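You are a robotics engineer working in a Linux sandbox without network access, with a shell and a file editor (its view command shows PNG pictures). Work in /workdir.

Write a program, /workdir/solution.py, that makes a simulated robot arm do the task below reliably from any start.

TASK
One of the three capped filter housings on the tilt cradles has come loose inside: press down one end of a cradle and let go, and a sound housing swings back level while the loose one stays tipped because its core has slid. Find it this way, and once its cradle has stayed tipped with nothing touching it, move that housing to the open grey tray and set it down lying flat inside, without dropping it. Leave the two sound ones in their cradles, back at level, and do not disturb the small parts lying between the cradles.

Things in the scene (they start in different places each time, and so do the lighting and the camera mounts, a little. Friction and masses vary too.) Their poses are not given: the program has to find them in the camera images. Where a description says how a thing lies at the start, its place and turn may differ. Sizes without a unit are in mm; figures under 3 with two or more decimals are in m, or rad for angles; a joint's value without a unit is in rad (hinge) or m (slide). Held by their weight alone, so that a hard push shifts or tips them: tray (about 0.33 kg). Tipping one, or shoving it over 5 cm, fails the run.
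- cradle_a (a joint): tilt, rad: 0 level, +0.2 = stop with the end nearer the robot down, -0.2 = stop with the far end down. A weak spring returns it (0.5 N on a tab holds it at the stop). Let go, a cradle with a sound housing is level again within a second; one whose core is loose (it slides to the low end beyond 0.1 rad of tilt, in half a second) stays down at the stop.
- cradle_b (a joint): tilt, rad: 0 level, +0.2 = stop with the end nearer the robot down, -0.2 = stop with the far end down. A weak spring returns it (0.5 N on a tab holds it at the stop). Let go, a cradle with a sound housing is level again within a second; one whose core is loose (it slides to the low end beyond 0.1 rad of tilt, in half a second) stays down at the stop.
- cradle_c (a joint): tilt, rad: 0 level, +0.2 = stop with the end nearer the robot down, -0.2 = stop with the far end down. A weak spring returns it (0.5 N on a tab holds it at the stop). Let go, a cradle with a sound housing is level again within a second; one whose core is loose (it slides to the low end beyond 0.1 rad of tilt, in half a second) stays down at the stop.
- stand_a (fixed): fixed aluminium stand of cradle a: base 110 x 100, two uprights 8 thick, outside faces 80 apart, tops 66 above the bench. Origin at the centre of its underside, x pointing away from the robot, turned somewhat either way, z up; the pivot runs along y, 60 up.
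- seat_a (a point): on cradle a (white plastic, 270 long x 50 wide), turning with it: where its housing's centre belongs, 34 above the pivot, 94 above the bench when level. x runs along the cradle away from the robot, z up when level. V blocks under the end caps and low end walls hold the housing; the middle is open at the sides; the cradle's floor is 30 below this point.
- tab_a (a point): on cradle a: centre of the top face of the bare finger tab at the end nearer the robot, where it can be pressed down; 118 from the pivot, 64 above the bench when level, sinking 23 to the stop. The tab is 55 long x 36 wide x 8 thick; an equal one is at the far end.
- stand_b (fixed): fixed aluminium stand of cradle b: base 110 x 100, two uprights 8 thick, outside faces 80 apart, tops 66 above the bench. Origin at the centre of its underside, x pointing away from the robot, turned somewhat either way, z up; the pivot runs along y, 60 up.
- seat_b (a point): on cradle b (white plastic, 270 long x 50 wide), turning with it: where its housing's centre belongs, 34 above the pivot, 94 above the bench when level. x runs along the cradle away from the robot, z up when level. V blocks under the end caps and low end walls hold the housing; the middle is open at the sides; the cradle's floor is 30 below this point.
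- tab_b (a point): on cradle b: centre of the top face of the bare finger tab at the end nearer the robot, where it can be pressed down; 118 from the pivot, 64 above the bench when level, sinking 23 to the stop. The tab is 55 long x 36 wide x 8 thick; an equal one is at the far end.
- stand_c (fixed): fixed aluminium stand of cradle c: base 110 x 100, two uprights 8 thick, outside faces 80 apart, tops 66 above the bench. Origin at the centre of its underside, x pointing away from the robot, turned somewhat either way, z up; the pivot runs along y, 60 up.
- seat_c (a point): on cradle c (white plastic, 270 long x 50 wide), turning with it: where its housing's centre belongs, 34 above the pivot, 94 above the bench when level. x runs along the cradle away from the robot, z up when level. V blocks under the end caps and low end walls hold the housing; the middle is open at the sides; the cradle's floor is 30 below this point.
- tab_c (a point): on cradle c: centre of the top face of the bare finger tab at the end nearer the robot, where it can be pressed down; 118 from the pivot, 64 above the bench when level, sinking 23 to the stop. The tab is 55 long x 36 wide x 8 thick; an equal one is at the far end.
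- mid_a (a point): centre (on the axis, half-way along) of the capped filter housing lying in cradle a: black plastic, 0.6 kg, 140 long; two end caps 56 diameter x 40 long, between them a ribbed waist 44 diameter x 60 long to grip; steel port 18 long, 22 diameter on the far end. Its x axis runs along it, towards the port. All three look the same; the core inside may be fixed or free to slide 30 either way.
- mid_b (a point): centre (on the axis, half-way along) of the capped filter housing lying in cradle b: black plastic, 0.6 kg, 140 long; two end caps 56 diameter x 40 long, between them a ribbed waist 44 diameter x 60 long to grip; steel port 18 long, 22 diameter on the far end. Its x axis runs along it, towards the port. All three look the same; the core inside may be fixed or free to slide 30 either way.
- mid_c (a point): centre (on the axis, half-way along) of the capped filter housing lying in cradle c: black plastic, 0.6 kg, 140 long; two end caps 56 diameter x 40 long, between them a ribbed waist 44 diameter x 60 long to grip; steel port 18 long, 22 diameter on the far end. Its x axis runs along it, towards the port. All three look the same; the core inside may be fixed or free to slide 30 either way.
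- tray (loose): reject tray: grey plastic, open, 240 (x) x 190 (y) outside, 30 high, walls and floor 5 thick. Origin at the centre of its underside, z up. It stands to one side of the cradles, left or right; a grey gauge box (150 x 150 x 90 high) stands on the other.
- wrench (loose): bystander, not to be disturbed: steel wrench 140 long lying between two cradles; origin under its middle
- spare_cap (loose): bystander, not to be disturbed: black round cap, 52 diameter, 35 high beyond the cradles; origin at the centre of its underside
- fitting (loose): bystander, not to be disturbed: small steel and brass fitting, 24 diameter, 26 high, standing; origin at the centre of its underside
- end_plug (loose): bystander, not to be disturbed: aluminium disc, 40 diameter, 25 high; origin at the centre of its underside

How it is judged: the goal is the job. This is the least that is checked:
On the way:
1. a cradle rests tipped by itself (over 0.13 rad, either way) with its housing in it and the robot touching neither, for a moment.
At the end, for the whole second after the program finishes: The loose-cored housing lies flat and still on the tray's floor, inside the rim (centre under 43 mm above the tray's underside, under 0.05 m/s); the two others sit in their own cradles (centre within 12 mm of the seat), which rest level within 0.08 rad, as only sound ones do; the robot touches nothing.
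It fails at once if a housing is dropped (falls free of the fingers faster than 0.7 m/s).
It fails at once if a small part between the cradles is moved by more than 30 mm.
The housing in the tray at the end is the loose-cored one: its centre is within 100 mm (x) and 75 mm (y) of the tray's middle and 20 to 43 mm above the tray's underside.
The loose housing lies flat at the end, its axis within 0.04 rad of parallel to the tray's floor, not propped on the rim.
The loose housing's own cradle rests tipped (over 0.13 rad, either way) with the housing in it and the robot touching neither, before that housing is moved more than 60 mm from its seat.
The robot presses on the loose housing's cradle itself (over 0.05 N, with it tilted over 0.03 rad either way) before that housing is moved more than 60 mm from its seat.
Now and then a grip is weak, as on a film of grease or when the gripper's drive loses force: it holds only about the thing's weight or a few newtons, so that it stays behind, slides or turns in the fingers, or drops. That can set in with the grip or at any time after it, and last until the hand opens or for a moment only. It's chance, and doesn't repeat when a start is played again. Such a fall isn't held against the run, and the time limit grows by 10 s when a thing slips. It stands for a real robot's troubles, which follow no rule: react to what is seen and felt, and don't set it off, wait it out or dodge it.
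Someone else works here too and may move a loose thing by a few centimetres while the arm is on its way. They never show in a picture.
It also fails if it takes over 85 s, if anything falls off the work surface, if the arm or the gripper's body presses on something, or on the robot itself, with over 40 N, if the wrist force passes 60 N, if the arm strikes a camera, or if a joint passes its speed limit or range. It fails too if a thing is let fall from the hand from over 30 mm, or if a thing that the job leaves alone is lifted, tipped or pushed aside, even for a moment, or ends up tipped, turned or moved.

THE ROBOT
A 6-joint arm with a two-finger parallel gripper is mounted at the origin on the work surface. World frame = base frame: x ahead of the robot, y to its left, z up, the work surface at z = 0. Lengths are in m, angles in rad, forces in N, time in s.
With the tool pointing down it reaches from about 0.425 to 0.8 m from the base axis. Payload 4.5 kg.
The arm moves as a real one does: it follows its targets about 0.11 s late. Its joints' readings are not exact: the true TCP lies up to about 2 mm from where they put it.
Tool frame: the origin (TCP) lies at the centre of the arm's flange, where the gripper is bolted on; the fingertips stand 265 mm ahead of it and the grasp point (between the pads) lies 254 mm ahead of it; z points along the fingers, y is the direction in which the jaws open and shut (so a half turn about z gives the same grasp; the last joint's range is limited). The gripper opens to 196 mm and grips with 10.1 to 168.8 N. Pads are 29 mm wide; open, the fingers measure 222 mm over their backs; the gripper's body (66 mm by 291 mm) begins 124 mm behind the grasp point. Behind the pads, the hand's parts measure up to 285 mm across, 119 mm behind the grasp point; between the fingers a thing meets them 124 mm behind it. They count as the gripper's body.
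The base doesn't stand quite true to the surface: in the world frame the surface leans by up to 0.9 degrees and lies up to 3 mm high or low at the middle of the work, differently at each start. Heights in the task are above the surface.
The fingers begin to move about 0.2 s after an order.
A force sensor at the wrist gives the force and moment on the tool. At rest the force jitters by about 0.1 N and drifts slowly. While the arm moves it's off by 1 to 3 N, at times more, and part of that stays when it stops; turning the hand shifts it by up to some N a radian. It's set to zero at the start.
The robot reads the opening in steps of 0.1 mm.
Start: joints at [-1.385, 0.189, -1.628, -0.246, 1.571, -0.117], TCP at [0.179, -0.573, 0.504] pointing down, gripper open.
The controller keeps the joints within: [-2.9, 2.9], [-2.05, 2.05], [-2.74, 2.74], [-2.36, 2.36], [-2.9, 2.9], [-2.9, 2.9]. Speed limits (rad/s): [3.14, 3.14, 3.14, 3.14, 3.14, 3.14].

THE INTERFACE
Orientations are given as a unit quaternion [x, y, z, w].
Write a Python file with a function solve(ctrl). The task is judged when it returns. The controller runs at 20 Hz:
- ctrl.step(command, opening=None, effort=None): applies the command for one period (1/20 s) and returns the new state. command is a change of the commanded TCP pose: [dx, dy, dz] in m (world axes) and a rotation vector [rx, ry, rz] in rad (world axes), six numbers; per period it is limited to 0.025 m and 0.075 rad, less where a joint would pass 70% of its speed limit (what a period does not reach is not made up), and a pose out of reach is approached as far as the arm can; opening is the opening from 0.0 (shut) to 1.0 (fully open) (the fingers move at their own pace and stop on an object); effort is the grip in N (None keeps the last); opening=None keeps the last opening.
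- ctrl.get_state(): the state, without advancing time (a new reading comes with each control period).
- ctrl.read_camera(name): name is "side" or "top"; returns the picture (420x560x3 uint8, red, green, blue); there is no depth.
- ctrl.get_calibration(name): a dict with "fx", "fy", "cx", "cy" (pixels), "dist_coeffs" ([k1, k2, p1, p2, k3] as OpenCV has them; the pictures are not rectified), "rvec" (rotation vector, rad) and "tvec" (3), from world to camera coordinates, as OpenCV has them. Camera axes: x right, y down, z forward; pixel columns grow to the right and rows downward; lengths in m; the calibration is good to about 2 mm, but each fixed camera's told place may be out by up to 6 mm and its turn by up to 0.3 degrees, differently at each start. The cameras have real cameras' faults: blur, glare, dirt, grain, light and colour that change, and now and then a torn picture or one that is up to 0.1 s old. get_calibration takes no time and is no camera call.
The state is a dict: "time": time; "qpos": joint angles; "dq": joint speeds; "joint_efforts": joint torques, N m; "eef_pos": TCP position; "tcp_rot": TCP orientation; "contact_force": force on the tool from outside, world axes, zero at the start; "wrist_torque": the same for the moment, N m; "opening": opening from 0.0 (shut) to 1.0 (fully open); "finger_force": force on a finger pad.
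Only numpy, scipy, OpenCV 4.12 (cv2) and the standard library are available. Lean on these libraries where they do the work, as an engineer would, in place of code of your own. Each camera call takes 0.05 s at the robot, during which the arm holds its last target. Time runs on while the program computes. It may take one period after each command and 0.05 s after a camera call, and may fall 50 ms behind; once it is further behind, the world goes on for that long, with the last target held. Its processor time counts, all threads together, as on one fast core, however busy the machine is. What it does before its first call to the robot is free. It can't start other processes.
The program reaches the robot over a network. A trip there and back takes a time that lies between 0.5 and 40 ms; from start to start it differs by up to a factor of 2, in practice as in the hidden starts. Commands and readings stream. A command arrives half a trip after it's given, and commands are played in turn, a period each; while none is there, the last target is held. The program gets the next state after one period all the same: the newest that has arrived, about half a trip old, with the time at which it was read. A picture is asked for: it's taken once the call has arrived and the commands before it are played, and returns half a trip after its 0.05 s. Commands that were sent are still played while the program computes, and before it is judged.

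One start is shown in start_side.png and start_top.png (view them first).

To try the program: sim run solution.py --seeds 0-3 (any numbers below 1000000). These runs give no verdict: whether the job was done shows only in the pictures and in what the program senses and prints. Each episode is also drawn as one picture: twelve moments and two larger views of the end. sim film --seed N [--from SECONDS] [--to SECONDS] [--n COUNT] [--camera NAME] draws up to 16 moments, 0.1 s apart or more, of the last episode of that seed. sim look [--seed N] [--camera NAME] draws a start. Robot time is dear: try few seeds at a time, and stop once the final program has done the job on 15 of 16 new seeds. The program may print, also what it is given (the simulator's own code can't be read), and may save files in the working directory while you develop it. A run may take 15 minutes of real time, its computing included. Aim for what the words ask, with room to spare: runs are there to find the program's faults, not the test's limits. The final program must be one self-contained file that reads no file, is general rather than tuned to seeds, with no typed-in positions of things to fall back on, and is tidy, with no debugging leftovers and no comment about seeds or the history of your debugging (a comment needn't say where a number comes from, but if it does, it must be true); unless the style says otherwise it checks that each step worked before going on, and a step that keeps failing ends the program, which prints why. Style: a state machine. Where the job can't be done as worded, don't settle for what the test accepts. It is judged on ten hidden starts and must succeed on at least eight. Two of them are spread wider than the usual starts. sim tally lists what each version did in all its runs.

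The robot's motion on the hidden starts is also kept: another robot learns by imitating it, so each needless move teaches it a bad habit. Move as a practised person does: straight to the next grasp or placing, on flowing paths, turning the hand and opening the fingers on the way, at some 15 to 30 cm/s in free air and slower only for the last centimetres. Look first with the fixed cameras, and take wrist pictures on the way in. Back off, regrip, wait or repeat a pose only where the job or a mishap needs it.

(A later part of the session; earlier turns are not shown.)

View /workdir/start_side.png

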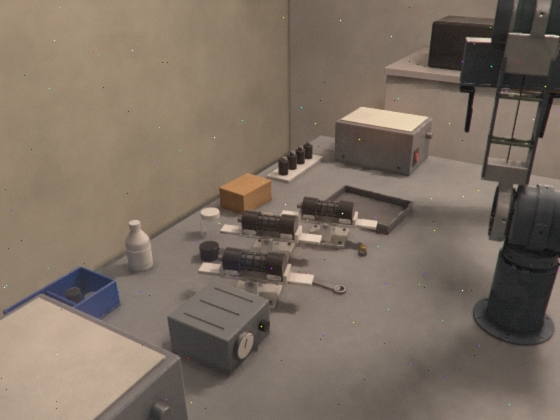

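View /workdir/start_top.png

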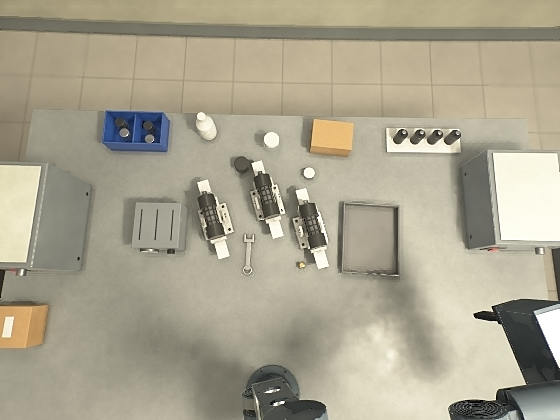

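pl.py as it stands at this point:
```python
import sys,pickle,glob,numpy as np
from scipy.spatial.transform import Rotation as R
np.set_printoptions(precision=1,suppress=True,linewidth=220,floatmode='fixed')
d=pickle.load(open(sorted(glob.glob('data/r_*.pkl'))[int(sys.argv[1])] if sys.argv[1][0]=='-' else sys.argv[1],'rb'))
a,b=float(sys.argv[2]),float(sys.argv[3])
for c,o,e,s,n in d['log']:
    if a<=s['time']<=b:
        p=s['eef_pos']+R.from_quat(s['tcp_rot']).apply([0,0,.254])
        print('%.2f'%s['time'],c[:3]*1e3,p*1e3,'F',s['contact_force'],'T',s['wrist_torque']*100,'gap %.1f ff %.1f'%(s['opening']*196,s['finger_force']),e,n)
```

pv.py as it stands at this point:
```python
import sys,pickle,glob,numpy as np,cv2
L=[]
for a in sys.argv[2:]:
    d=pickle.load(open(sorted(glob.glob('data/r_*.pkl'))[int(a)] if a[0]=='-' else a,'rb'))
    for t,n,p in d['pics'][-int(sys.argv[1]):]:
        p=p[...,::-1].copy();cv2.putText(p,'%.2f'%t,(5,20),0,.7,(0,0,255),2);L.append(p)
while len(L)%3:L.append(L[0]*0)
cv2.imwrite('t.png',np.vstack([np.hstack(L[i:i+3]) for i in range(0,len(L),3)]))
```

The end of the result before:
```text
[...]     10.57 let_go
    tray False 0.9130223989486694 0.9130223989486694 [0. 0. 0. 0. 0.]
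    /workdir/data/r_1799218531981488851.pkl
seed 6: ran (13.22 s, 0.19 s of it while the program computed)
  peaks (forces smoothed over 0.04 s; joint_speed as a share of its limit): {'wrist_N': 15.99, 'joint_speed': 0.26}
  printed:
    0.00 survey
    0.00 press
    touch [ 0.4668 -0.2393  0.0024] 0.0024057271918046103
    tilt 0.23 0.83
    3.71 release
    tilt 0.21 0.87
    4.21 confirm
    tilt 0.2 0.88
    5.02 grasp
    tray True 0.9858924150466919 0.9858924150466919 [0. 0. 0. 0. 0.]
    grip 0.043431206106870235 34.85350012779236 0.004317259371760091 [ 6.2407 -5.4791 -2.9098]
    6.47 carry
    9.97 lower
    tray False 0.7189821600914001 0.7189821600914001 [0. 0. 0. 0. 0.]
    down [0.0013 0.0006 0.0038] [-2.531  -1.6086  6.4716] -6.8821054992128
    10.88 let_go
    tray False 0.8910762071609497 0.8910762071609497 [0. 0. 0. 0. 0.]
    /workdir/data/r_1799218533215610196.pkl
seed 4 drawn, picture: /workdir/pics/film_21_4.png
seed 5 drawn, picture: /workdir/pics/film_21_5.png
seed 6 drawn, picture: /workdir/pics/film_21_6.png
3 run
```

```bash
cd /workdir; python3 pl.py data/r_1799218538303954793.pkl 2.2 10.6 | cut -c1-170;  python3 pl.py data/r_1799218531981488851.pkl 9.5 11.2 | cut -c1-170; python3 pv.py 12 data/r_1799218538303954793.pkl
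```

View /workdir/t.png

```text
2.23 [ 9.1 10.1 -2.5] [ 422.8 -302.6  183.6] F [ 0.7  0.3 -0.2] T [ 2.5 -1.2  0.2] gap 0.5 ff 0.0 12.0 run/press/travel
2.28 [ 9.1 10.1 -2.5] [ 431.8 -292.5  181.1] F [ 0.2 -0.2  0.2] T [ 2.1 -0.4  0.8] gap 0.5 ff 0.0 12.0 run/press/travel
2.33 [ 9.1 10.1 -2.5] [ 440.8 -282.3  178.4] F [ 0.4  0.1 -0.1] T [-0.4 -6.0  1.0] gap 0.5 ff 0.0 12.0 run/press/travel
2.38 [ 9.0  9.9 -3.4] [ 449.6 -272.0  175.5] F [ 1.3 -0.4 -0.9] T [ 4.2 -0.6  1.2] gap 0.5 ff 0.0 12.0 run/press/travel
2.43 [ 8.5  9.4 -5.3] [ 458.6 -261.9  172.5] F [ 0.8 -0.1  0.7] T [ 5.9 -3.3  1.3] gap 0.5 ff 0.0 12.0 run/press/travel
2.48 [ 7.1  7.8 -7.0] [ 467.5 -252.2  168.7] F [1.1 0.4 1.2] T [14.8 -4.2  1.3] gap 0.5 ff 0.0 12.0 run/press/travel
2.53 [ 5.6  6.2 -8.6] [ 476.1 -243.5  163.9] F [1.0 1.3 2.1] T [ 15.1 -15.2   0.7] gap 0.5 ff 0.0 12.0 run/press/travel
2.58 [  4.3   4.8 -10.3] [ 483.4 -236.0  157.4] F [2.3 1.0 2.0] T [ 17.4 -17.2   0.5] gap 0.5 ff 0.0 12.0 run/press/travel
2.63 [  2.9   3.3 -11.9] [ 489.1 -229.8  148.9] F [1.8 1.3 2.7] T [ 18.6 -16.2   2.3] gap 0.5 ff 0.0 12.0 run/press/travel
2.68 [  1.4   1.6 -11.1] [ 493.5 -224.9  138.7] F [2.0 2.0 2.0] T [ 19.1 -18.3   0.6] gap 0.5 ff 0.0 12.0 run/press/travel
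2.73 [ 0.5  0.5 -9.6] [ 496.2 -221.6  127.6] F [2.8 1.6 0.1] T [ 16.9 -16.6   1.5] gap 0.5 ff 0.0 12.0 run/press/travel
2.78 [ 0.0  0.1 -7.9] [ 497.6 -219.5  116.7] F [ 1.1  0.6 -0.9] T [ 11.6 -12.3   1.2] gap 0.5 ff 0.0 12.0 run/press/travel
2.83 [-0.0  0.0 -6.2] [ 498.2 -218.4  107.1] F [ 2.2  0.7 -1.6] T [ 6.8 -7.2  1.4] gap 0.5 ff 0.0 12.0 run/press/travel
2.88 [-0.0  0.0 -4.5] [ 498.3 -218.0   99.1] F [ 0.4  0.9 -1.4] T [ 4.3 -4.6  0.9] gap 0.5 ff 0.0 12.0 run/press/travel
2.93 [-0.0  0.0 -2.9] [ 498.3 -217.8   92.8] F [ 0.6  0.9 -1.3] T [ 2.9 -1.9  0.6] gap 0.5 ff 0.0 12.0 run/press/travel
2.98 [-0.0  0.0 -2.0] [ 498.3 -217.8   88.2] F [ 0.7  0.6 -1.7] T [ 2.0 -1.5  2.4] gap 0.5 ff 0.0 12.0 run/press/feel_down
3.03 [-0.0  0.0 -2.0] [ 498.4 -217.9   85.0] F [ 0.2  0.1 -0.9] T [ 0.4 -0.2  0.9] gap 0.5 ff 0.0 12.0 run/press/feel_down
3.08 [-0.0  0.0 -2.0] [ 498.6 -218.0   82.6] F [ 0.8  0.2 -0.6] T [ 1.5 -1.5  0.6] gap 0.5 ff 0.0 12.0 run/press/feel_down
3.13 [-0.0  0.0 -2.0] [ 498.8 -218.1   80.6] F [0.7 0.7 0.6] T [ 0.5 -1.0  0.3] gap 0.5 ff 0.0 12.0 run/press/feel_down
3.18 [-0.0  0.0 -2.0] [ 498.9 -218.2   78.5] F [1.5 0.1 0.6] T [ 1.6 -3.6  0.4] gap 0.5 ff 0.0 12.0 run/press/feel_down
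3.23 [-0.0  0.0 -2.0] [ 498.9 -218.2   76.4] F [ 1.4  0.0 -0.2] T [ 0.7 -4.0  1.0] gap 0.5 ff 0.0 12.0 run/press/feel_down
3.28 [-0.0  0.0 -2.0] [ 498.9 -218.2   74.3] F [1.3 0.1 0.5] T [-2.3 -1.1  0.1] gap 0.5 ff 0.1 12.0 run/press/feel_down
3.33 [-0.0  0.0 -1.9] [ 498.9 -218.2   72.2] F [ 1.7 -0.3  0.7] T [-3.0 -7.4  0.8] gap 0.5 ff 0.1 12.0 run/press/travel
3.38 [-0.0  0.0 -1.9] [ 498.9 -218.1   70.2] F [2.0 0.5 0.5] T [  1.7 -10.7   0.7] gap 0.5 ff 0.1 12.0 run/press/travel
3.43 [-0.0  0.0 -1.9] [ 498.9 -218.1   68.1] F [ 2.2 -0.4  0.2] T [  1.2 -12.7   0.3] gap 0.5 ff 0.2 12.0 run/press/travel
3.48 [-0.0  0.0 -1.5] [ 498.8 -218.1   66.1] F [1.7 0.5 0.2] T [  1.8 -13.0   0.9] gap 0.5 ff 0.2 12.0 run/press/travel
3.53 [-0.0  0.0 -1.0] [ 498.8 -218.1   64.3] F [1.3 0.3 0.2] T [  0.7 -11.6   0.0] gap 0.5 ff 0.2 12.0 run/press/travel
3.58 [-0.0  0.0 -1.0] [ 498.7 -218.0   62.7] F [1.5 0.3 0.4] T [  1.0 -11.3   0.0] gap 0.5 ff 0.2 12.0 run/press/travel
3.63 [-0.0  0.0  0.0] [ 498.7 -218.0   61.6] F [ 1.6  0.3 -0.3] T [  2.3 -12.8   0.9] gap 0.5 ff 0.2 12.0 run/press
3.68 [-0.0  0.0  0.0] [ 498.7 -218.0   60.9] F [ 1.4  0.3 -0.2] T [  1.3 -11.5   0.3] gap 0.5 ff 0.2 12.0 run/press
3.73 [-0.0  0.0  0.0] [ 498.7 -218.0   60.6] F [1.3 0.2 0.4] T [ 4.6 -9.3  0.5] gap 0.5 ff 0.2 12.0 run/press
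3.78 [-0.0  0.0  0.0] [ 498.7 -218.0   60.5] F [1.0 0.5 0.3] T [ 9.4 -4.0  0.6] gap 0.5 ff 0.2 12.0 run/press
3.83 [-0.0  0.0  0.0] [ 498.7 -218.0   60.5] F [1.0 0.7 0.5] T [11.7 -1.4  2.3] gap 0.5 ff 0.2 12.0 run/press
3.88 [-0.0  0.0  0.0] [ 498.7 -218.1   60.5] F [0.7 0.6 0.3] T [12.2 -1.2  1.5] gap 0.5 ff 0.2 12.0 run/press
3.93 [-0.0  0.0  0.0] [ 498.7 -218.1   60.5] F [1.0 0.5 0.4] T [12.6 -2.1  0.8] gap 0.5 ff 0.2 12.0 run/press
3.98 [-0.0  0.0  0.0] [ 498.7 -218.1   60.5] F [0.9 0.6 0.5] T [11.5 -2.7  0.6] gap 0.5 ff 0.2 12.0 run/press
4.08 [-0.0  0.0  1.3] [ 498.7 -218.2   60.5] F [0.9 0.5 0.3] T [11.1 -3.4  1.2] gap 0.5 ff 0.2 12.0 run/release/travel
4.13 [-0.0  0.0  2.2] [ 498.5 -218.1   60.5] F [ 1.6 -0.4 -0.4] T [ -3.9 -11.5  -0.6] gap 0.5 ff 0.1 12.0 run/release/travel
4.18 [-0.0  0.0  4.2] [ 497.9 -217.8   61.2] F [ 0.6 -0.6 -1.5] T [-0.6 -1.8  1.2] gap 0.5 ff 0.0 12.0 run/release/travel
4.23 [-0.0  0.0  6.0] [ 497.6 -217.6   63.4] F [ 1.2 -0.2 -2.4] T [ 2.9 -0.4  1.4] gap 0.5 ff 0.0 12.0 run/release/travel
4.28 [-0.0  0.0  7.7] [ 497.6 -217.6   67.7] F [ 1.2 -0.1 -3.3] T [ 1.0 -1.8  0.1] gap 0.5 ff 0.0 12.0 run/release/travel
4.33 [-0.0  0.0  9.4] [ 497.7 -217.7   73.8] F [ 1.1  0.3 -2.4] T [ 1.2 -3.3  1.3] gap 0.5 ff 0.0 12.0 run/release/travel
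4.38 [-0.0  0.0 10.9] [ 497.8 -217.8   81.5] F [ 0.6  0.0 -2.0] T [ 0.6 -2.3  0.0] gap 0.5 ff 0.0 12.0 run/release/travel
4.43 [-0.0  0.0 10.0] [ 497.9 -217.9   90.7] F [ 1.3 -0.9 -1.0] T [ 2.9 -2.4  0.8] gap 0.5 ff 0.0 12.0 run/release/travel
4.48 [-0.0  0.0  8.3] [ 498.2 -218.0  100.8] F [ 0.7  0.2 -0.6] T [ 0.9 -2.7  1.6] gap 0.5 ff 0.0 12.0 run/release/travel
4.59 [-0.1  0.3  9.0] [ 499.1 -218.6  117.7] F [1.8 0.0 0.7] T [ -5.4 -11.5   0.5] gap 0.5 ff 0.0 12.0 run/press/travel
4.64 [-0.4  2.2  8.8] [ 498.4 -218.2  122.5] F [ 1.5 -0.5 -2.5] T [ 0.2 -3.7  0.7] gap 0.5 ff 0.0 12.0 run/press/travel
4.69 [-0.8  4.4  7.4] [ 497.7 -217.2  129.1] F [ 1.2 -2.0 -1.3] T [-16.0   0.7   0.7] gap 0.5 ff 0.0 12.0 run/press/travel
4.74 [-1.2  6.6  6.1] [ 497.4 -215.0  136.8] F [ 1.8 -2.3  0.8] T [-21.9  -5.3   0.6] gap 0.5 ff 0.0 12.0 run/press/travel
4.79 [-1.6  9.1  4.8] [ 496.8 -210.8  144.2] F [ 1.5 -3.7  2.6] T [-27.9  -7.6   1.4] gap 0.5 ff 0.0 12.0 run/press/travel
4.84 [-2.0 11.5  3.3] [ 495.9 -204.2  150.6] F [ 2.2 -2.0  2.1] T [-24.4  -8.2   2.3] gap 0.5 ff 0.0 12.0 run/press/travel
4.89 [-2.4 13.3  1.8] [ 494.8 -195.5  155.9] F [ 2.1 -1.5  2.1] T [-24.7  -7.0   1.7] gap 0.5 ff 0.0 12.0 run/press/travel
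4.94 [-2.4 13.6  0.4] [ 493.1 -184.4  159.4] F [ 0.4 -1.6  1.2] T [-15.6  -4.3   1.7] gap 0.5 ff 0.0 12.0 run/press/travel
4.99 [-2.4 13.7 -0.0] [ 490.9 -171.7  161.4] F [ 1.1 -0.9  0.7] T [-6.5 -3.6  1.5] gap 0.5 ff 0.0 12.0 run/press/travel
5.04 [-2.4 13.7  0.0] [ 488.5 -158.3  162.1] F [ 1.3 -0.0  0.2] T [-2.4 -1.5  1.2] gap 0.5 ff 0.0 12.0 run/press/travel
5.09 [-2.4 13.7  0.0] [ 486.1 -144.7  162.3] F [0.9 1.6 0.1] T [ 1.1 -1.7  0.5] gap 0.5 ff 0.0 12.0 run/press/travel
5.14 [-2.4 13.7  0.0] [ 483.5 -131.0  162.3] F [ 1.0  1.5 -0.3] T [ 2.3 -1.4  1.1] gap 0.5 ff 0.0 12.0 run/press/travel
5.19 [-2.4 13.7  0.0] [ 481.0 -117.2  162.2] F [ 0.1 -0.1 -0.8] T [ 0.2 -1.4  1.7] gap 0.5 ff 0.0 12.0 run/press/travel
5.24 [-2.4 13.7  0.0] [ 478.5 -103.5  162.1] F [ 2.0  0.3 -1.3] T [0.9 0.3 0.4] gap 0.5 ff 0.0 12.0 run/press/travel
5.29 [-2.4 13.7  0.0] [476.2 -89.8 162.2] F [0.7 0.4 0.4] T [ 1.6 -1.5  0.1] gap 0.5 ff 0.0 12.0 run/press/travel
5.34 [-2.4 13.7 -0.0] [473.9 -76.2 162.2] F [-0.4 -0.6 -0.3] T [ 0.7 -0.5  0.5] gap 0.5 ff 0.0 12.0 run/press/travel
5.39 [-2.4 13.7  0.0] [471.5 -62.5 162.3] F [-0.3 -0.5  0.3] T [ 1.2 -1.5  0.2] gap 0.5 ff 0.0 12.0 run/press/travel
5.44 [-2.4 13.7  0.0] [469.1 -48.8 162.3] F [-0.6 -0.1 -0.5] T [ 1.3 -1.2  0.3] gap 0.5 ff 0.0 12.0 run/press/travel
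5.49 [-2.4 13.7  0.0] [466.7 -35.1 162.3] F [ 1.2 -0.4 -1.0] T [ 1.1 -0.9 -0.6] gap 0.5 ff 0.0 12.0 run/press/travel
5.54 [-2.4 13.7 -0.1] [464.3 -21.4 162.3] F [ 0.5 -0.3 -1.6] T [ 0.4 -0.6 -0.3] gap 0.5 ff 0.0 12.0 run/press/travel
5.59 [-2.4 13.5 -1.6] [461.9  -7.7 162.2] F [1.7 1.0 1.1] T [ 1.8 -1.8 -0.4] gap 0.5 ff 0.0 12.0 run/press/travel
5.64 [-2.1 11.8 -3.6] [459.3   5.9 161.4] F [0.8 2.0 1.6] T [9.1 2.6 0.5] gap 0.5 ff 0.0 12.0 run/press/travel
5.69 [-1.7  9.4 -5.4] [457.0  18.7 159.5] F [1.2 0.9 2.2] T [18.0  0.3 -0.5] gap 0.5 ff 0.0 12.0 run/press/travel
5.74 [-1.3  7.5 -7.2] [455.1  30.0 156.3] F [1.5 1.0 2.9] T [21.2  4.9  0.1] gap 0.5 ff 0.0 12.0 run/press/travel
5.79 [-1.0  5.8 -9.1] [453.6  39.5 151.4] F [0.2 1.7 3.4] T [22.3  3.1 -0.7] gap 0.5 ff 0.0 12.0 run/press/travel
5.84 [ -0.7   4.0 -11.3] [452.4  47.1 144.3] F [-0.6  1.7  2.4] T [20.7  4.5 -0.3] gap 0.5 ff 0.0 12.0 run/press/travel
5.89 [ -0.3   1.9 -11.3] [451.5  53.0 135.2] F [-0.3  1.3  1.3] T [23.2  3.9 -0.9] gap 0.5 ff 0.0 12.0 run/press/travel
5.94 [-0.1  0.5 -9.7] [450.7  56.9 124.6] F [ 0.4  1.3 -0.5] T [20.2  2.1  0.1] gap 0.5 ff 0.0 12.0 run/press/travel
5.99 [-0.0  0.0 -8.0] [449.9  59.1 114.0] F [ 0.4  0.8 -1.0] T [15.3  1.8 -0.7] gap 0.5 ff 0.0 12.0 run/press/travel
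6.04 [ 0.0 -0.0 -6.3] [449.4  60.1 104.4] F [ 0.9  0.5 -2.1] T [ 9.0  0.7 -0.5] gap 0.5 ff 0.0 12.0 run/press/travel
6.09 [ 0.0 -0.0 -4.5] [449.1  60.4  96.4] F [ 0.7  0.5 -1.8] T [ 3.2 -0.2 -0.2] gap 0.5 ff 0.0 12.0 run/press/travel
6.14 [ 0.0 -0.0 -2.9] [448.9  60.5  90.1] F [ 0.8  0.1 -2.7] T [ 0.5 -1.1  0.3] gap 0.5 ff 0.0 12.0 run/press/travel
6.19 [ 0.0 -0.0 -2.0] [448.9  60.5  85.4] F [ 0.0  0.3 -1.3] T [-0.1 -0.9 -0.4] gap 0.5 ff 0.0 12.0 run/press/feel_down
6.24 [ 0.0 -0.0 -2.0] [448.9  60.5  82.2] F [ 0.3 -0.0 -0.5] T [ 0.7  0.1 -0.7] gap 0.5 ff 0.0 12.0 run/press/feel_down
6.29 [ 0.0 -0.0 -2.0] [449.1  60.5  79.8] F [ 0.2 -0.2  0.1] T [ 0.6 -0.6  0.2] gap 0.5 ff 0.0 12.0 run/press/feel_down
6.34 [ 0.0 -0.0 -2.0] [449.2  60.5  77.8] F [ 0.3 -0.4  0.0] T [ 0.3 -0.6  0.8] gap 0.5 ff 0.0 12.0 run/press/feel_down
6.39 [ 0.0 -0.0 -2.0] [449.3  60.5  75.7] F [ 0.6 -0.5  0.3] T [-1.4  2.5  0.4] gap 0.5 ff 0.1 12.0 run/press/feel_down
6.44 [ 0.0 -0.0 -1.9] [449.2  60.5  73.6] F [ 0.4 -0.2 -0.1] T [-4.2 -0.1  0.7] gap 0.5 ff 0.1 12.0 run/press/travel
6.49 [ 0.0 -0.0 -1.9] [449.2  60.6  71.6] F [ 0.8 -0.0  0.2] T [-4.3 -4.5  0.2] gap 0.5 ff 0.1 12.0 run/press/travel
6.54 [ 0.0 -0.0 -1.9] [449.2  60.6  69.6] F [ 1.2 -0.0  0.4] T [-4.9 -5.6 -0.2] gap 0.5 ff 0.1 12.0 run/press/travel
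6.59 [ 0.0 -0.0 -1.5] [449.1  60.7  67.6] F [ 0.4 -0.1  0.2] T [-4.0 -7.6  0.6] gap 0.5 ff 0.2 12.0 run/press/travel
6.64 [ 0.0 -0.0 -1.0] [449.0  60.7  65.7] F [ 0.9 -0.5  0.2] T [-4.8 -7.8  0.8] gap 0.5 ff 0.2 12.0 run/press/travel
6.69 [ 0.0 -0.0 -1.0] [448.9  60.7  64.2] F [ 1.1 -0.4 -0.1] T [-2.9 -8.2  0.2] gap 0.5 ff 0.2 12.0 run/press/travel
6.74 [ 0.0 -0.0  0.0] [448.9  60.7  63.0] F [ 0.8  0.1 -0.1] T [-1.7 -7.4  1.2] gap 0.5 ff 0.1 12.0 run/press
6.79 [ 0.0 -0.0  0.0] [448.8  60.8  62.3] F [ 0.6 -0.1 -0.4] T [ 1.1 -2.5  1.1] gap 0.5 ff 0.1 12.0 run/press
6.84 [ 0.0 -0.0  0.0] [448.7  60.8  62.0] F [ 1.0  0.1 -0.2] T [ 1.9 -1.3 -0.2] gap 0.5 ff 0.0 12.0 run/press
6.89 [ 0.0 -0.0  0.0] [448.8  60.8  61.9] F [ 0.8 -0.0  0.2] T [ 0.9 -2.0  0.4] gap 0.5 ff 0.0 12.0 run/press
6.94 [ 0.0 -0.0  0.0] [448.8  60.8  61.9] F [0.9 0.0 0.3] T [ 1.5 -1.9 -0.0] gap 0.5 ff 0.0 12.0 run/press
6.99 [ 0.0 -0.0  0.0] [448.9  60.8  61.9] F [ 1.0 -0.2  0.2] T [ 0.4 -1.0 -0.1] gap 0.5 ff 0.0 12.0 run/press
7.04 [ 0.0 -0.0  0.0] [448.9  60.8  61.9] F [ 0.9 -0.1  0.2] T [ 1.5 -0.8 -0.0] gap 0.5 ff 0.0 12.0 run/press
7.09 [ 0.0 -0.0  0.0] [448.9  60.8  61.9] F [ 0.8 -0.3  0.1] T [ 0.6 -1.3  0.4] gap 0.5 ff 0.0 12.0 run/press
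7.30 [ 0.0 -0.0  1.3] [448.9  60.8  62.0] F [ 1.0 -0.2  0.2] T [ 1.2 -2.6  1.0] gap 0.5 ff 0.0 12.0 run/release/travel
7.35 [ 0.0 -0.0  2.2] [448.6  60.8  62.0] F [ 1.0 -0.1 -0.6] T [ 1.0 -2.6 -0.5] gap 0.5 ff 0.0 12.0 run/release/travel
7.40 [ 0.0 -0.0  4.2] [448.0  60.8  62.7] F [ 0.5 -0.1 -1.6] T [1.4 1.4 0.6] gap 0.5 ff 0.0 12.0 run/release/travel
7.45 [ 0.0 -0.0  6.0] [447.7  60.8  65.1] F [ 0.1 -0.1 -2.1] T [ 1.2  1.1 -0.1] gap 0.5 ff 0.0 12.0 run/release/travel
7.50 [ 0.0 -0.0  7.7] [447.7  60.8  69.4] F [-0.1 -0.2 -1.5] T [ 2.3 -0.2 -0.5] gap 0.5 ff 0.0 12.0 run/release/travel
7.55 [ 0.0 -0.0  9.4] [447.8  60.8  75.3] F [ 0.8 -0.0 -0.9] T [0.8 0.2 0.5] gap 0.5 ff 0.0 12.0 run/release/travel
7.60 [ 0.0 -0.0 10.9] [447.9  60.8  82.9] F [ 0.8  0.4 -0.8] T [ 1.4 -1.8 -0.0] gap 0.5 ff 0.0 12.0 run/release/travel
7.65 [ 0.0 -0.0 10.0] [448.0  60.8  92.1] F [ 0.4  1.3 -0.4] T [0.8 0.5 0.3] gap 0.5 ff 0.0 12.0 run/release/travel
7.70 [ 0.0 -0.0  8.3] [448.3  60.8 102.1] F [1.6 0.3 0.8] T [ 0.8 -1.4  0.1] gap 0.5 ff 0.0 12.0 run/release/travel
7.81 [-0.5  0.3  8.7] [449.3  60.8 118.8] F [ 2.1 -0.3  0.4] T [  1.6 -10.5  -0.1] gap 0.5 ff 0.0 None run/confirm/travel
7.86 [-0.9  0.5 10.1] [448.7  60.7 123.7] F [ 1.1  0.3 -2.0] T [ 0.9 -0.5 -0.1] gap 0.5 ff 0.0 None run/confirm/travel
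7.91 [-0.5  0.3  9.7] [448.6  60.5 130.7] F [ 0.1  1.4 -1.8] T [ 4.5  9.8 -0.1] gap 0.5 ff 0.0 None run/confirm/travel
7.96 [ 0.5 -0.3  7.9] [450.0  59.7 139.5] F [-0.8  1.9 -0.1] T [ 8.8 12.6  0.3] gap 0.5 ff 0.0 None run/confirm/travel
8.01 [ 1.5 -0.9  6.0] [452.9  58.3 148.7] F [-0.5  1.4  1.3] T [12.0 15.7  0.1] gap 5.3 ff 0.0 None run/confirm/travel
8.06 [ 2.5 -1.4  4.2] [457.2  56.1 156.8] F [ 0.2 -0.3  1.7] T [ 7.3 19.7  0.2] gap 14.1 ff 0.0 None run/confirm/travel
8.11 [ 3.4 -1.9  2.3] [462.5  53.3 163.1] F [-0.9  0.7  0.9] T [18.6 23.3  0.3] gap 24.4 ff 0.0 None run/confirm/travel
8.16 [ 4.3 -2.4  0.4] [469.4  49.6 168.1] F [-0.1 -0.8  2.0] T [20.6 29.8  0.7] gap 35.3 ff 0.0 None run/confirm/travel
8.21 [ 5.1 -2.9 -1.0] [477.9  45.0 171.4] F [ 0.4 -0.1  1.8] T [21.6 31.8  0.2] gap 46.3 ff 0.0 None run/confirm/travel
8.26 [ 5.2 -3.0 -1.4] [487.7  39.6 173.2] F [0.8 0.9 2.0] T [20.9 29.8  0.3] gap 57.3 ff 0.0 None run/confirm/travel
8.31 [ 5.2 -2.9 -1.7] [497.7  34.1 173.6] F [2.0 0.6 2.0] T [18.8 25.2  1.3] gap 68.3 ff 0.0 None run/confirm/travel
8.36 [ 4.9 -2.8 -2.0] [506.5  28.9 172.9] F [0.6 0.8 0.3] T [19.7 32.5  0.1] gap 79.4 ff 0.0 None run/confirm/travel
8.41 [ 4.2 -2.3 -2.6] [514.3  24.4 171.6] F [-0.5 -0.5  0.1] T [20.0 32.6  0.0] gap 86.2 ff 0.0 None run/confirm/travel
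8.46 [ 2.6 -1.5 -3.2] [520.8  20.6 169.8] F [ 0.6 -0.1  0.7] T [17.9 29.9  0.3] gap 88.7 ff 0.0 None run/confirm/travel
8.51 [ 0.9 -0.5 -3.0] [525.6  17.8 167.4] F [ 1.0 -0.7 -0.2] T [16.1 24.8 -0.2] gap 89.6 ff 0.0 None run/confirm/travel
8.61 [ 0.7 -0.4 -3.7] [530.3  15.2 162.9] F [ 0.8 -0.7 -0.1] T [24.5 42.2 -0.6] gap 89.9 ff 0.0 None run/grasp/travel
8.66 [ 0.9 -0.5 -5.3] [531.5  14.7 161.1] F [ 1.0 -0.4  1.9] T [25.5 41.2  0.4] gap 89.9 ff 0.0 None run/grasp/travel
8.71 [ 1.2 -0.7 -6.8] [532.6  14.1 157.8] F [0.4 0.4 1.9] T [27.3 44.0 -0.0] gap 90.1 ff 0.0 None run/grasp/travel
8.76 [ 1.5 -0.8 -8.4] [533.7  13.5 152.7] F [0.5 0.6 1.2] T [27.2 45.8 -0.2] gap 90.1 ff 0.0 None run/grasp/travel
8.81 [ 1.7 -1.0 -9.8] [535.0  12.8 146.0] F [0.5 0.1 1.7] T [26.1 46.7  0.6] gap 90.1 ff 0.0 None run/grasp/travel
8.86 [ 1.6 -0.9 -9.2] [536.5  11.9 137.7] F [0.2 0.3 1.0] T [28.0 44.1 -0.8] gap 90.1 ff 0.0 None run/grasp/travel
8.91 [ 1.4 -0.8 -7.7] [538.0  10.9 128.6] F [ 1.1  0.8 -0.3] T [26.8 45.4  0.3] gap 90.1 ff 0.0 None run/grasp/travel
8.96 [ 1.1 -0.6 -6.1] [539.2   9.9 119.8] F [ 2.0  0.4 -0.9] T [28.6 45.7  0.2] gap 90.1 ff 0.0 None run/grasp/travel
9.01 [ 0.8 -0.5 -4.8] [540.3   9.1 112.0] F [ 0.6 -0.5 -1.6] T [28.0 47.1 -1.0] gap 90.1 ff 0.0 None run/grasp/travel
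9.06 [ 0.8 -0.5 -4.6] [541.2   8.5 105.7] F [ 0.4  0.0 -0.3] T [28.0 48.2  0.1] gap 90.1 ff 0.0 None run/grasp/travel
9.11 [ 0.7 -0.4 -3.8] [542.2   8.0 100.4] F [ 0.8 -0.4  0.2] T [28.9 45.9 -0.3] gap 90.1 ff 0.0 None run/grasp/travel
9.16 [ 0.3 -0.2 -1.9] [543.0   7.5  95.9] F [ 0.7  0.0 -0.5] T [28.7 45.0  0.3] gap 90.1 ff 0.0 None run/grasp/travel
9.21 [ 0.2 -0.1 -1.3] [543.5   7.2  92.4] F [ 0.7  0.2 -0.3] T [28.6 46.7 -0.6] gap 90.1 ff 0.0 None run/grasp/travel
9.26 [0.0 0.0 0.0] [543.8   7.0  90.1] F [ 0.9 -0.4 -0.9] T [26.6 45.6 -0.5] gap 90.1 ff 0.0 12.0 run/grasp
9.42 [0.0 0.0 0.0] [544.3   6.9  88.4] F [ 0.3 -0.0 -0.1] T [26.2 46.5 -0.7] gap 89.7 ff 0.0 12.0 run/grasp
9.47 [0.0 0.0 0.0] [544.3   6.9  88.4] F [ 0.4 -0.2  0.1] T [26.1 46.8 -0.1] gap 83.9 ff 0.0 12.0 run/grasp
9.52 [0.0 0.0 0.0] [544.3   6.9  88.4] F [ 0.5 -0.2  0.3] T [26.4 46.6 -1.0] gap 74.7 ff 0.0 12.0 run/grasp
9.57 [0.0 0.0 0.0] [544.3   6.9  88.3] F [ 0.2 -0.4  0.3] T [26.8 47.5 -0.8] gap 64.2 ff 0.0 12.0 run/grasp
9.62 [0.0 0.0 0.0] [544.3   6.9  88.2] F [ 0.3 -0.4  0.3] T [25.8 47.1 -0.1] gap 53.4 ff 0.0 12.0 run/grasp
9.67 [0.0 0.0 0.0] [544.9   8.2  88.7] F [3.6 9.3 7.4] T [119.2  22.9  23.2] gap 43.7 ff 15.0 12.0 run/grasp
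9.72 [0.7 1.3 0.0] [544.9   8.3  88.6] F [ 6.5  3.6 -2.2] T [ 131.2 -122.0   16.1] gap 43.7 ff 12.0 12.0 run/grasp
9.77 [0.5 0.8 0.0] [545.0   8.4  88.5] F [ 4.2  1.7 -1.2] T [ 79.1 -53.8   9.7] gap 43.7 ff 12.0 12.0 run/grasp
9.82 [0.3 0.4 0.0] [545.1   8.5  88.3] F [-0.3  0.4  3.5] T [33.8 60.0  6.7] gap 43.7 ff 12.0 12.0 run/grasp
9.87 [-0.0  0.0  0.0] [545.2   8.5  88.3] F [-6.5 -0.6  9.3] T [  0.4 188.4 -10.6] gap 43.7 ff 12.0 12.0 run/grasp
9.92 [-0.0  0.0  0.0] [545.3   8.5  88.3] F [-9.4 -1.2 11.2] T [-15.1 255.7 -15.7] gap 43.4 ff 35.0 35.0 run/grasp/hold
9.97 [-0.0  0.0  0.0] [545.3   8.5  88.3] F [-9.5 -1.6 11.4] T [-21.5 262.0 -16.4] gap 43.4 ff 35.0 35.0 run/grasp/hold
10.02 [-0.0  0.0  1.3] [545.3   8.5  88.3] F [-9.8 -1.5 11.9] T [-23.2 260.9 -16.4] gap 43.4 ff 35.0 35.0 run/carry/travel
10.07 [-0.0  0.0  2.2] [545.2   8.5  88.3] F [-4.0 -1.7  4.9] T [-12.5 137.5  -2.8] gap 43.4 ff 35.0 35.0 run/carry/travel
10.12 [-0.0  0.0  4.2] [544.9   8.5  88.8] F [ 6.4 -1.3 -7.9] T [   1.6 -100.7    9.6] gap 43.4 ff 35.0 35.0 run/carry/travel
10.17 [-0.0  0.0  4.9] [544.8   8.5  91.0] F [ 9.5 -3.6 -8.7] T [ -57.3 -193.1    7.8] gap 43.4 ff 35.0 35.0 run/carry/travel
10.22 [-0.0  0.0  5.0] [545.1   8.3  95.0] F [ 9.3 -4.0 -7.0] T [ -94.2 -176.7    5.3] gap 43.4 ff 35.0 35.0 run/carry/travel
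10.27 [ 0.0 -0.0  5.7] [544.9   8.3  99.3] F [ 5.0 -2.3 -7.2] T [-31.3 -63.3   2.1] gap 43.4 ff 35.0 35.0 run/carry/travel
10.32 [ 0.0 -0.0  7.4] [544.5   8.4 104.0] F [ 3.2 -1.7 -8.6] T [ -4.0 -13.2   1.9] gap 43.4 ff 35.0 35.0 run/carry/travel
10.37 [ 0.1 -0.1  9.1] [544.1   8.5 109.5] F [ 1.6 -0.8 -8.8] T [18.2 31.7  0.1] gap 43.4 ff 35.0 35.0 run/carry/travel
10.42 [ 0.2 -0.1 10.9] [543.7   8.8 116.5] F [-0.3  0.7 -8.8] T [42.8 73.8 -0.7] gap 43.4 ff 35.0 35.0 run/carry/travel
10.47 [ 0.2  1.2 11.7] [543.6   9.1 125.3] F [ 0.2 -1.0 -8.3] T [35.7 75.2 -1.6] gap 43.4 ff 35.0 35.0 run/carry/travel
10.52 [0.2 3.0 9.8] [543.7   9.6 135.6] F [-0.1 -1.5 -8.0] T [19.4 71.4 -4.5] gap 43.4 ff 35.0 35.0 run/carry/travel
10.57 [0.2 4.8 7.8] [544.0  11.3 146.3] F [ 0.9 -2.5 -4.9] T [ 6.9 61.5 -5.3] gap 43.4 ff 35.0 35.0 run/carry/travel
9.52 [ 0.8  6.6 -6.2] [523.8 353.1 169.2] F [ 1.1  1.7 -3.1] T [ 42.8 -21.2   2.3] gap 43.4 ff 35.0 35.0 run/carry/travel
9.57 [ 0.6  4.9 -8.0] [524.1 361.6 164.7] F [ 0.0  1.5 -3.3] T [31.2 -4.1  1.5] gap 43.4 ff 35.0 35.0 run/carry/travel
9.62 [  0.5   3.1 -10.1] [524.5 368.2 158.5] F [ 0.3  1.3 -2.7] T [32.5 -5.1 -0.3] gap 43.4 ff 35.0 35.0 run/carry/travel
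9.67 [  0.3   1.2 -11.8] [525.0 373.2 150.6] F [ 0.1  1.0 -3.1] T [28.8 -0.9  1.7] gap 43.4 ff 35.0 35.0 run/carry/travel
9.72 [  0.2   0.0 -10.9] [525.6 376.6 141.1] F [ 1.6  2.2 -3.9] T [ 34.5 -14.3   0.7] gap 43.4 ff 35.0 35.0 run/carry/travel
9.77 [ 0.1  0.0 -9.2] [525.7 378.0 130.4] F [ 1.1 -0.4 -4.9] T [ 22.5 -12.3   1.4] gap 43.4 ff 35.0 35.0 run/carry/travel
9.82 [ 0.0  0.0 -7.5] [525.4 378.3 119.6] F [-0.7 -0.3 -7.3] T [ 8.4 -7.9  0.6] gap 43.4 ff 35.0 35.0 run/carry/travel
9.87 [ 0.0  0.0 -5.8] [525.1 378.2 110.2] F [-0.3 -0.0 -7.5] T [ 2.5 -5.4  2.7] gap 43.4 ff 35.0 35.0 run/carry/travel
9.97 [ 0.0 -0.0 -6.2] [524.6 377.9  97.7] F [-1.5 -1.0 -8.1] T [-8.1 10.1  2.6] gap 43.4 ff 35.0 35.0 run/lower/travel
10.02 [ 0.0  0.0 -7.8] [525.3 378.4  94.5] F [-0.3 -0.8 -3.4] T [-2.3 -4.7  2.4] gap 43.4 ff 35.0 35.0 run/lower/travel
10.07 [ 0.0 -0.0 -9.3] [526.3 379.0  89.9] F [ 0.4 -0.4 -1.8] T [  5.7 -12.8   1.1] gap 43.4 ff 35.0 35.0 run/lower/travel
10.12 [ -0.0  -0.0 -10.6] [526.7 379.2  82.9] F [ 0.6  0.1 -2.9] T [  4.2 -11.9   0.6] gap 43.4 ff 35.0 35.0 run/lower/travel
10.17 [ 0.0  0.0 -9.6] [526.7 379.2  73.8] F [-0.2 -0.2 -3.9] T [ 3.5 -9.1  2.0] gap 43.4 ff 35.0 35.0 run/lower/travel
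10.22 [-0.0 -0.0 -8.0] [526.4 379.0  63.8] F [ 0.6 -0.4 -6.4] T [  1.5 -10.0   0.4] gap 43.4 ff 35.0 35.0 run/lower/travel
10.27 [-0.0  0.0 -6.4] [526.0 378.8  54.3] F [-0.3 -1.1 -8.3] T [-0.1 -6.7  1.0] gap 43.4 ff 35.0 35.0 run/lower/travel
10.32 [-0.0  0.0 -4.9] [525.6 378.6  46.2] F [-0.6  0.2 -7.7] T [-1.0 -8.6  1.6] gap 43.4 ff 35.0 35.0 run/lower/travel
10.37 [-0.0  0.0 -3.3] [525.5 378.5  39.6] F [-0.7 -0.6 -7.5] T [ 0.9 -6.7  2.2] gap 43.4 ff 35.0 35.0 run/lower/travel
10.42 [-0.0  0.0 -1.9] [525.4 378.5  34.6] F [-0.1  0.0 -7.8] T [ 2.0 -5.8  0.9] gap 43.4 ff 35.0 35.0 run/lower/travel
10.47 [-0.0  0.0 -1.1] [525.5 378.6  31.3] F [ 0.1  0.2 -7.6] T [ 1.9 -7.6  0.5] gap 43.4 ff 35.0 35.0 run/lower/feel_down
10.52 [-0.0  0.0 -1.1] [526.6 379.3  30.6] F [-5.1 -3.1 10.9] T [-89.3 128.0  -1.6] gap 43.4 ff 35.0 35.0 run/lower/feel_down
10.57 [-0.0  0.0  4.1] [527.5 379.9  30.6] F [-3.1 -2.6 12.6] T [-79.4 111.6  -1.6] gap 43.4 ff 35.0 35.0 run/lower/ease_off
10.62 [-0.0  0.0  0.0] [527.5 379.9  30.7] F [2.7 0.4 0.5] T [ 18.1 -42.1  -0.0] gap 43.4 ff 35.0 None run/let_go
10.67 [-0.0  0.0  0.0] [526.8 379.6  30.7] F [ 1.2  0.1 -0.8] T [ 11.0 -21.5   0.5] gap 43.4 ff 35.0 None run/let_go
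10.72 [-0.0  0.0  0.0] [526.4 379.4  30.7] F [ 1.5 -0.2 -0.6] T [ 10.1 -25.4   0.5] gap 43.4 ff 35.0 None run/let_go
10.77 [-0.0  0.0  0.0] [526.2 379.3  30.7] F [ 1.6 -0.2 -0.5] T [  7.6 -28.3   0.5] gap 43.4 ff 35.0 None run/let_go
10.82 [-0.0  0.0  0.0] [526.1 379.3  30.7] F [-0.2 -0.5  0.1] T [-1.7  2.5  1.3] gap 48.2 ff 0.0 None run/let_go
10.87 [-0.0  0.0  0.0] [526.0 379.4  30.7] F [-0.1 -0.5  0.1] T [-0.9  1.6  1.8] gap 57.0 ff 0.0 None run/let_go
10.92 [-0.0  0.0  1.3] [525.9 379.4  30.7] F [ 0.0 -0.4  0.1] T [-1.1  0.1  1.4] gap 65.3 ff 0.0 None run/let_go/travel
10.97 [-0.0  0.0  2.2] [525.7 379.3  31.1] F [ 0.1 -0.5 -0.6] T [-1.9  1.6  2.0] gap 68.3 ff 0.0 None run/let_go/travel
11.02 [-0.0  0.0  4.3] [525.5 379.2  32.4] F [-0.3 -0.6 -1.0] T [-3.0  1.3  1.6] gap 69.4 ff 0.0 None run/let_go/travel
11.07 [-0.0  0.0  6.1] [525.4 379.1  34.9] F [ 0.5 -0.1 -1.6] T [-2.5  0.1  1.6] gap 69.8 ff 0.0 None run/let_go/travel
11.12 [-0.0  0.0  7.8] [525.3 379.1  39.2] F [ 0.5 -0.7 -1.7] T [-4.6  2.2  2.1] gap 69.9 ff 0.0 None run/let_go/travel
11.17 [-0.0  0.0  9.5] [525.4 379.1  45.4] F [ 0.3 -0.2 -2.1] T [-1.5  0.9  1.1] gap 69.9 ff 0.0 None run/let_go/travel
```

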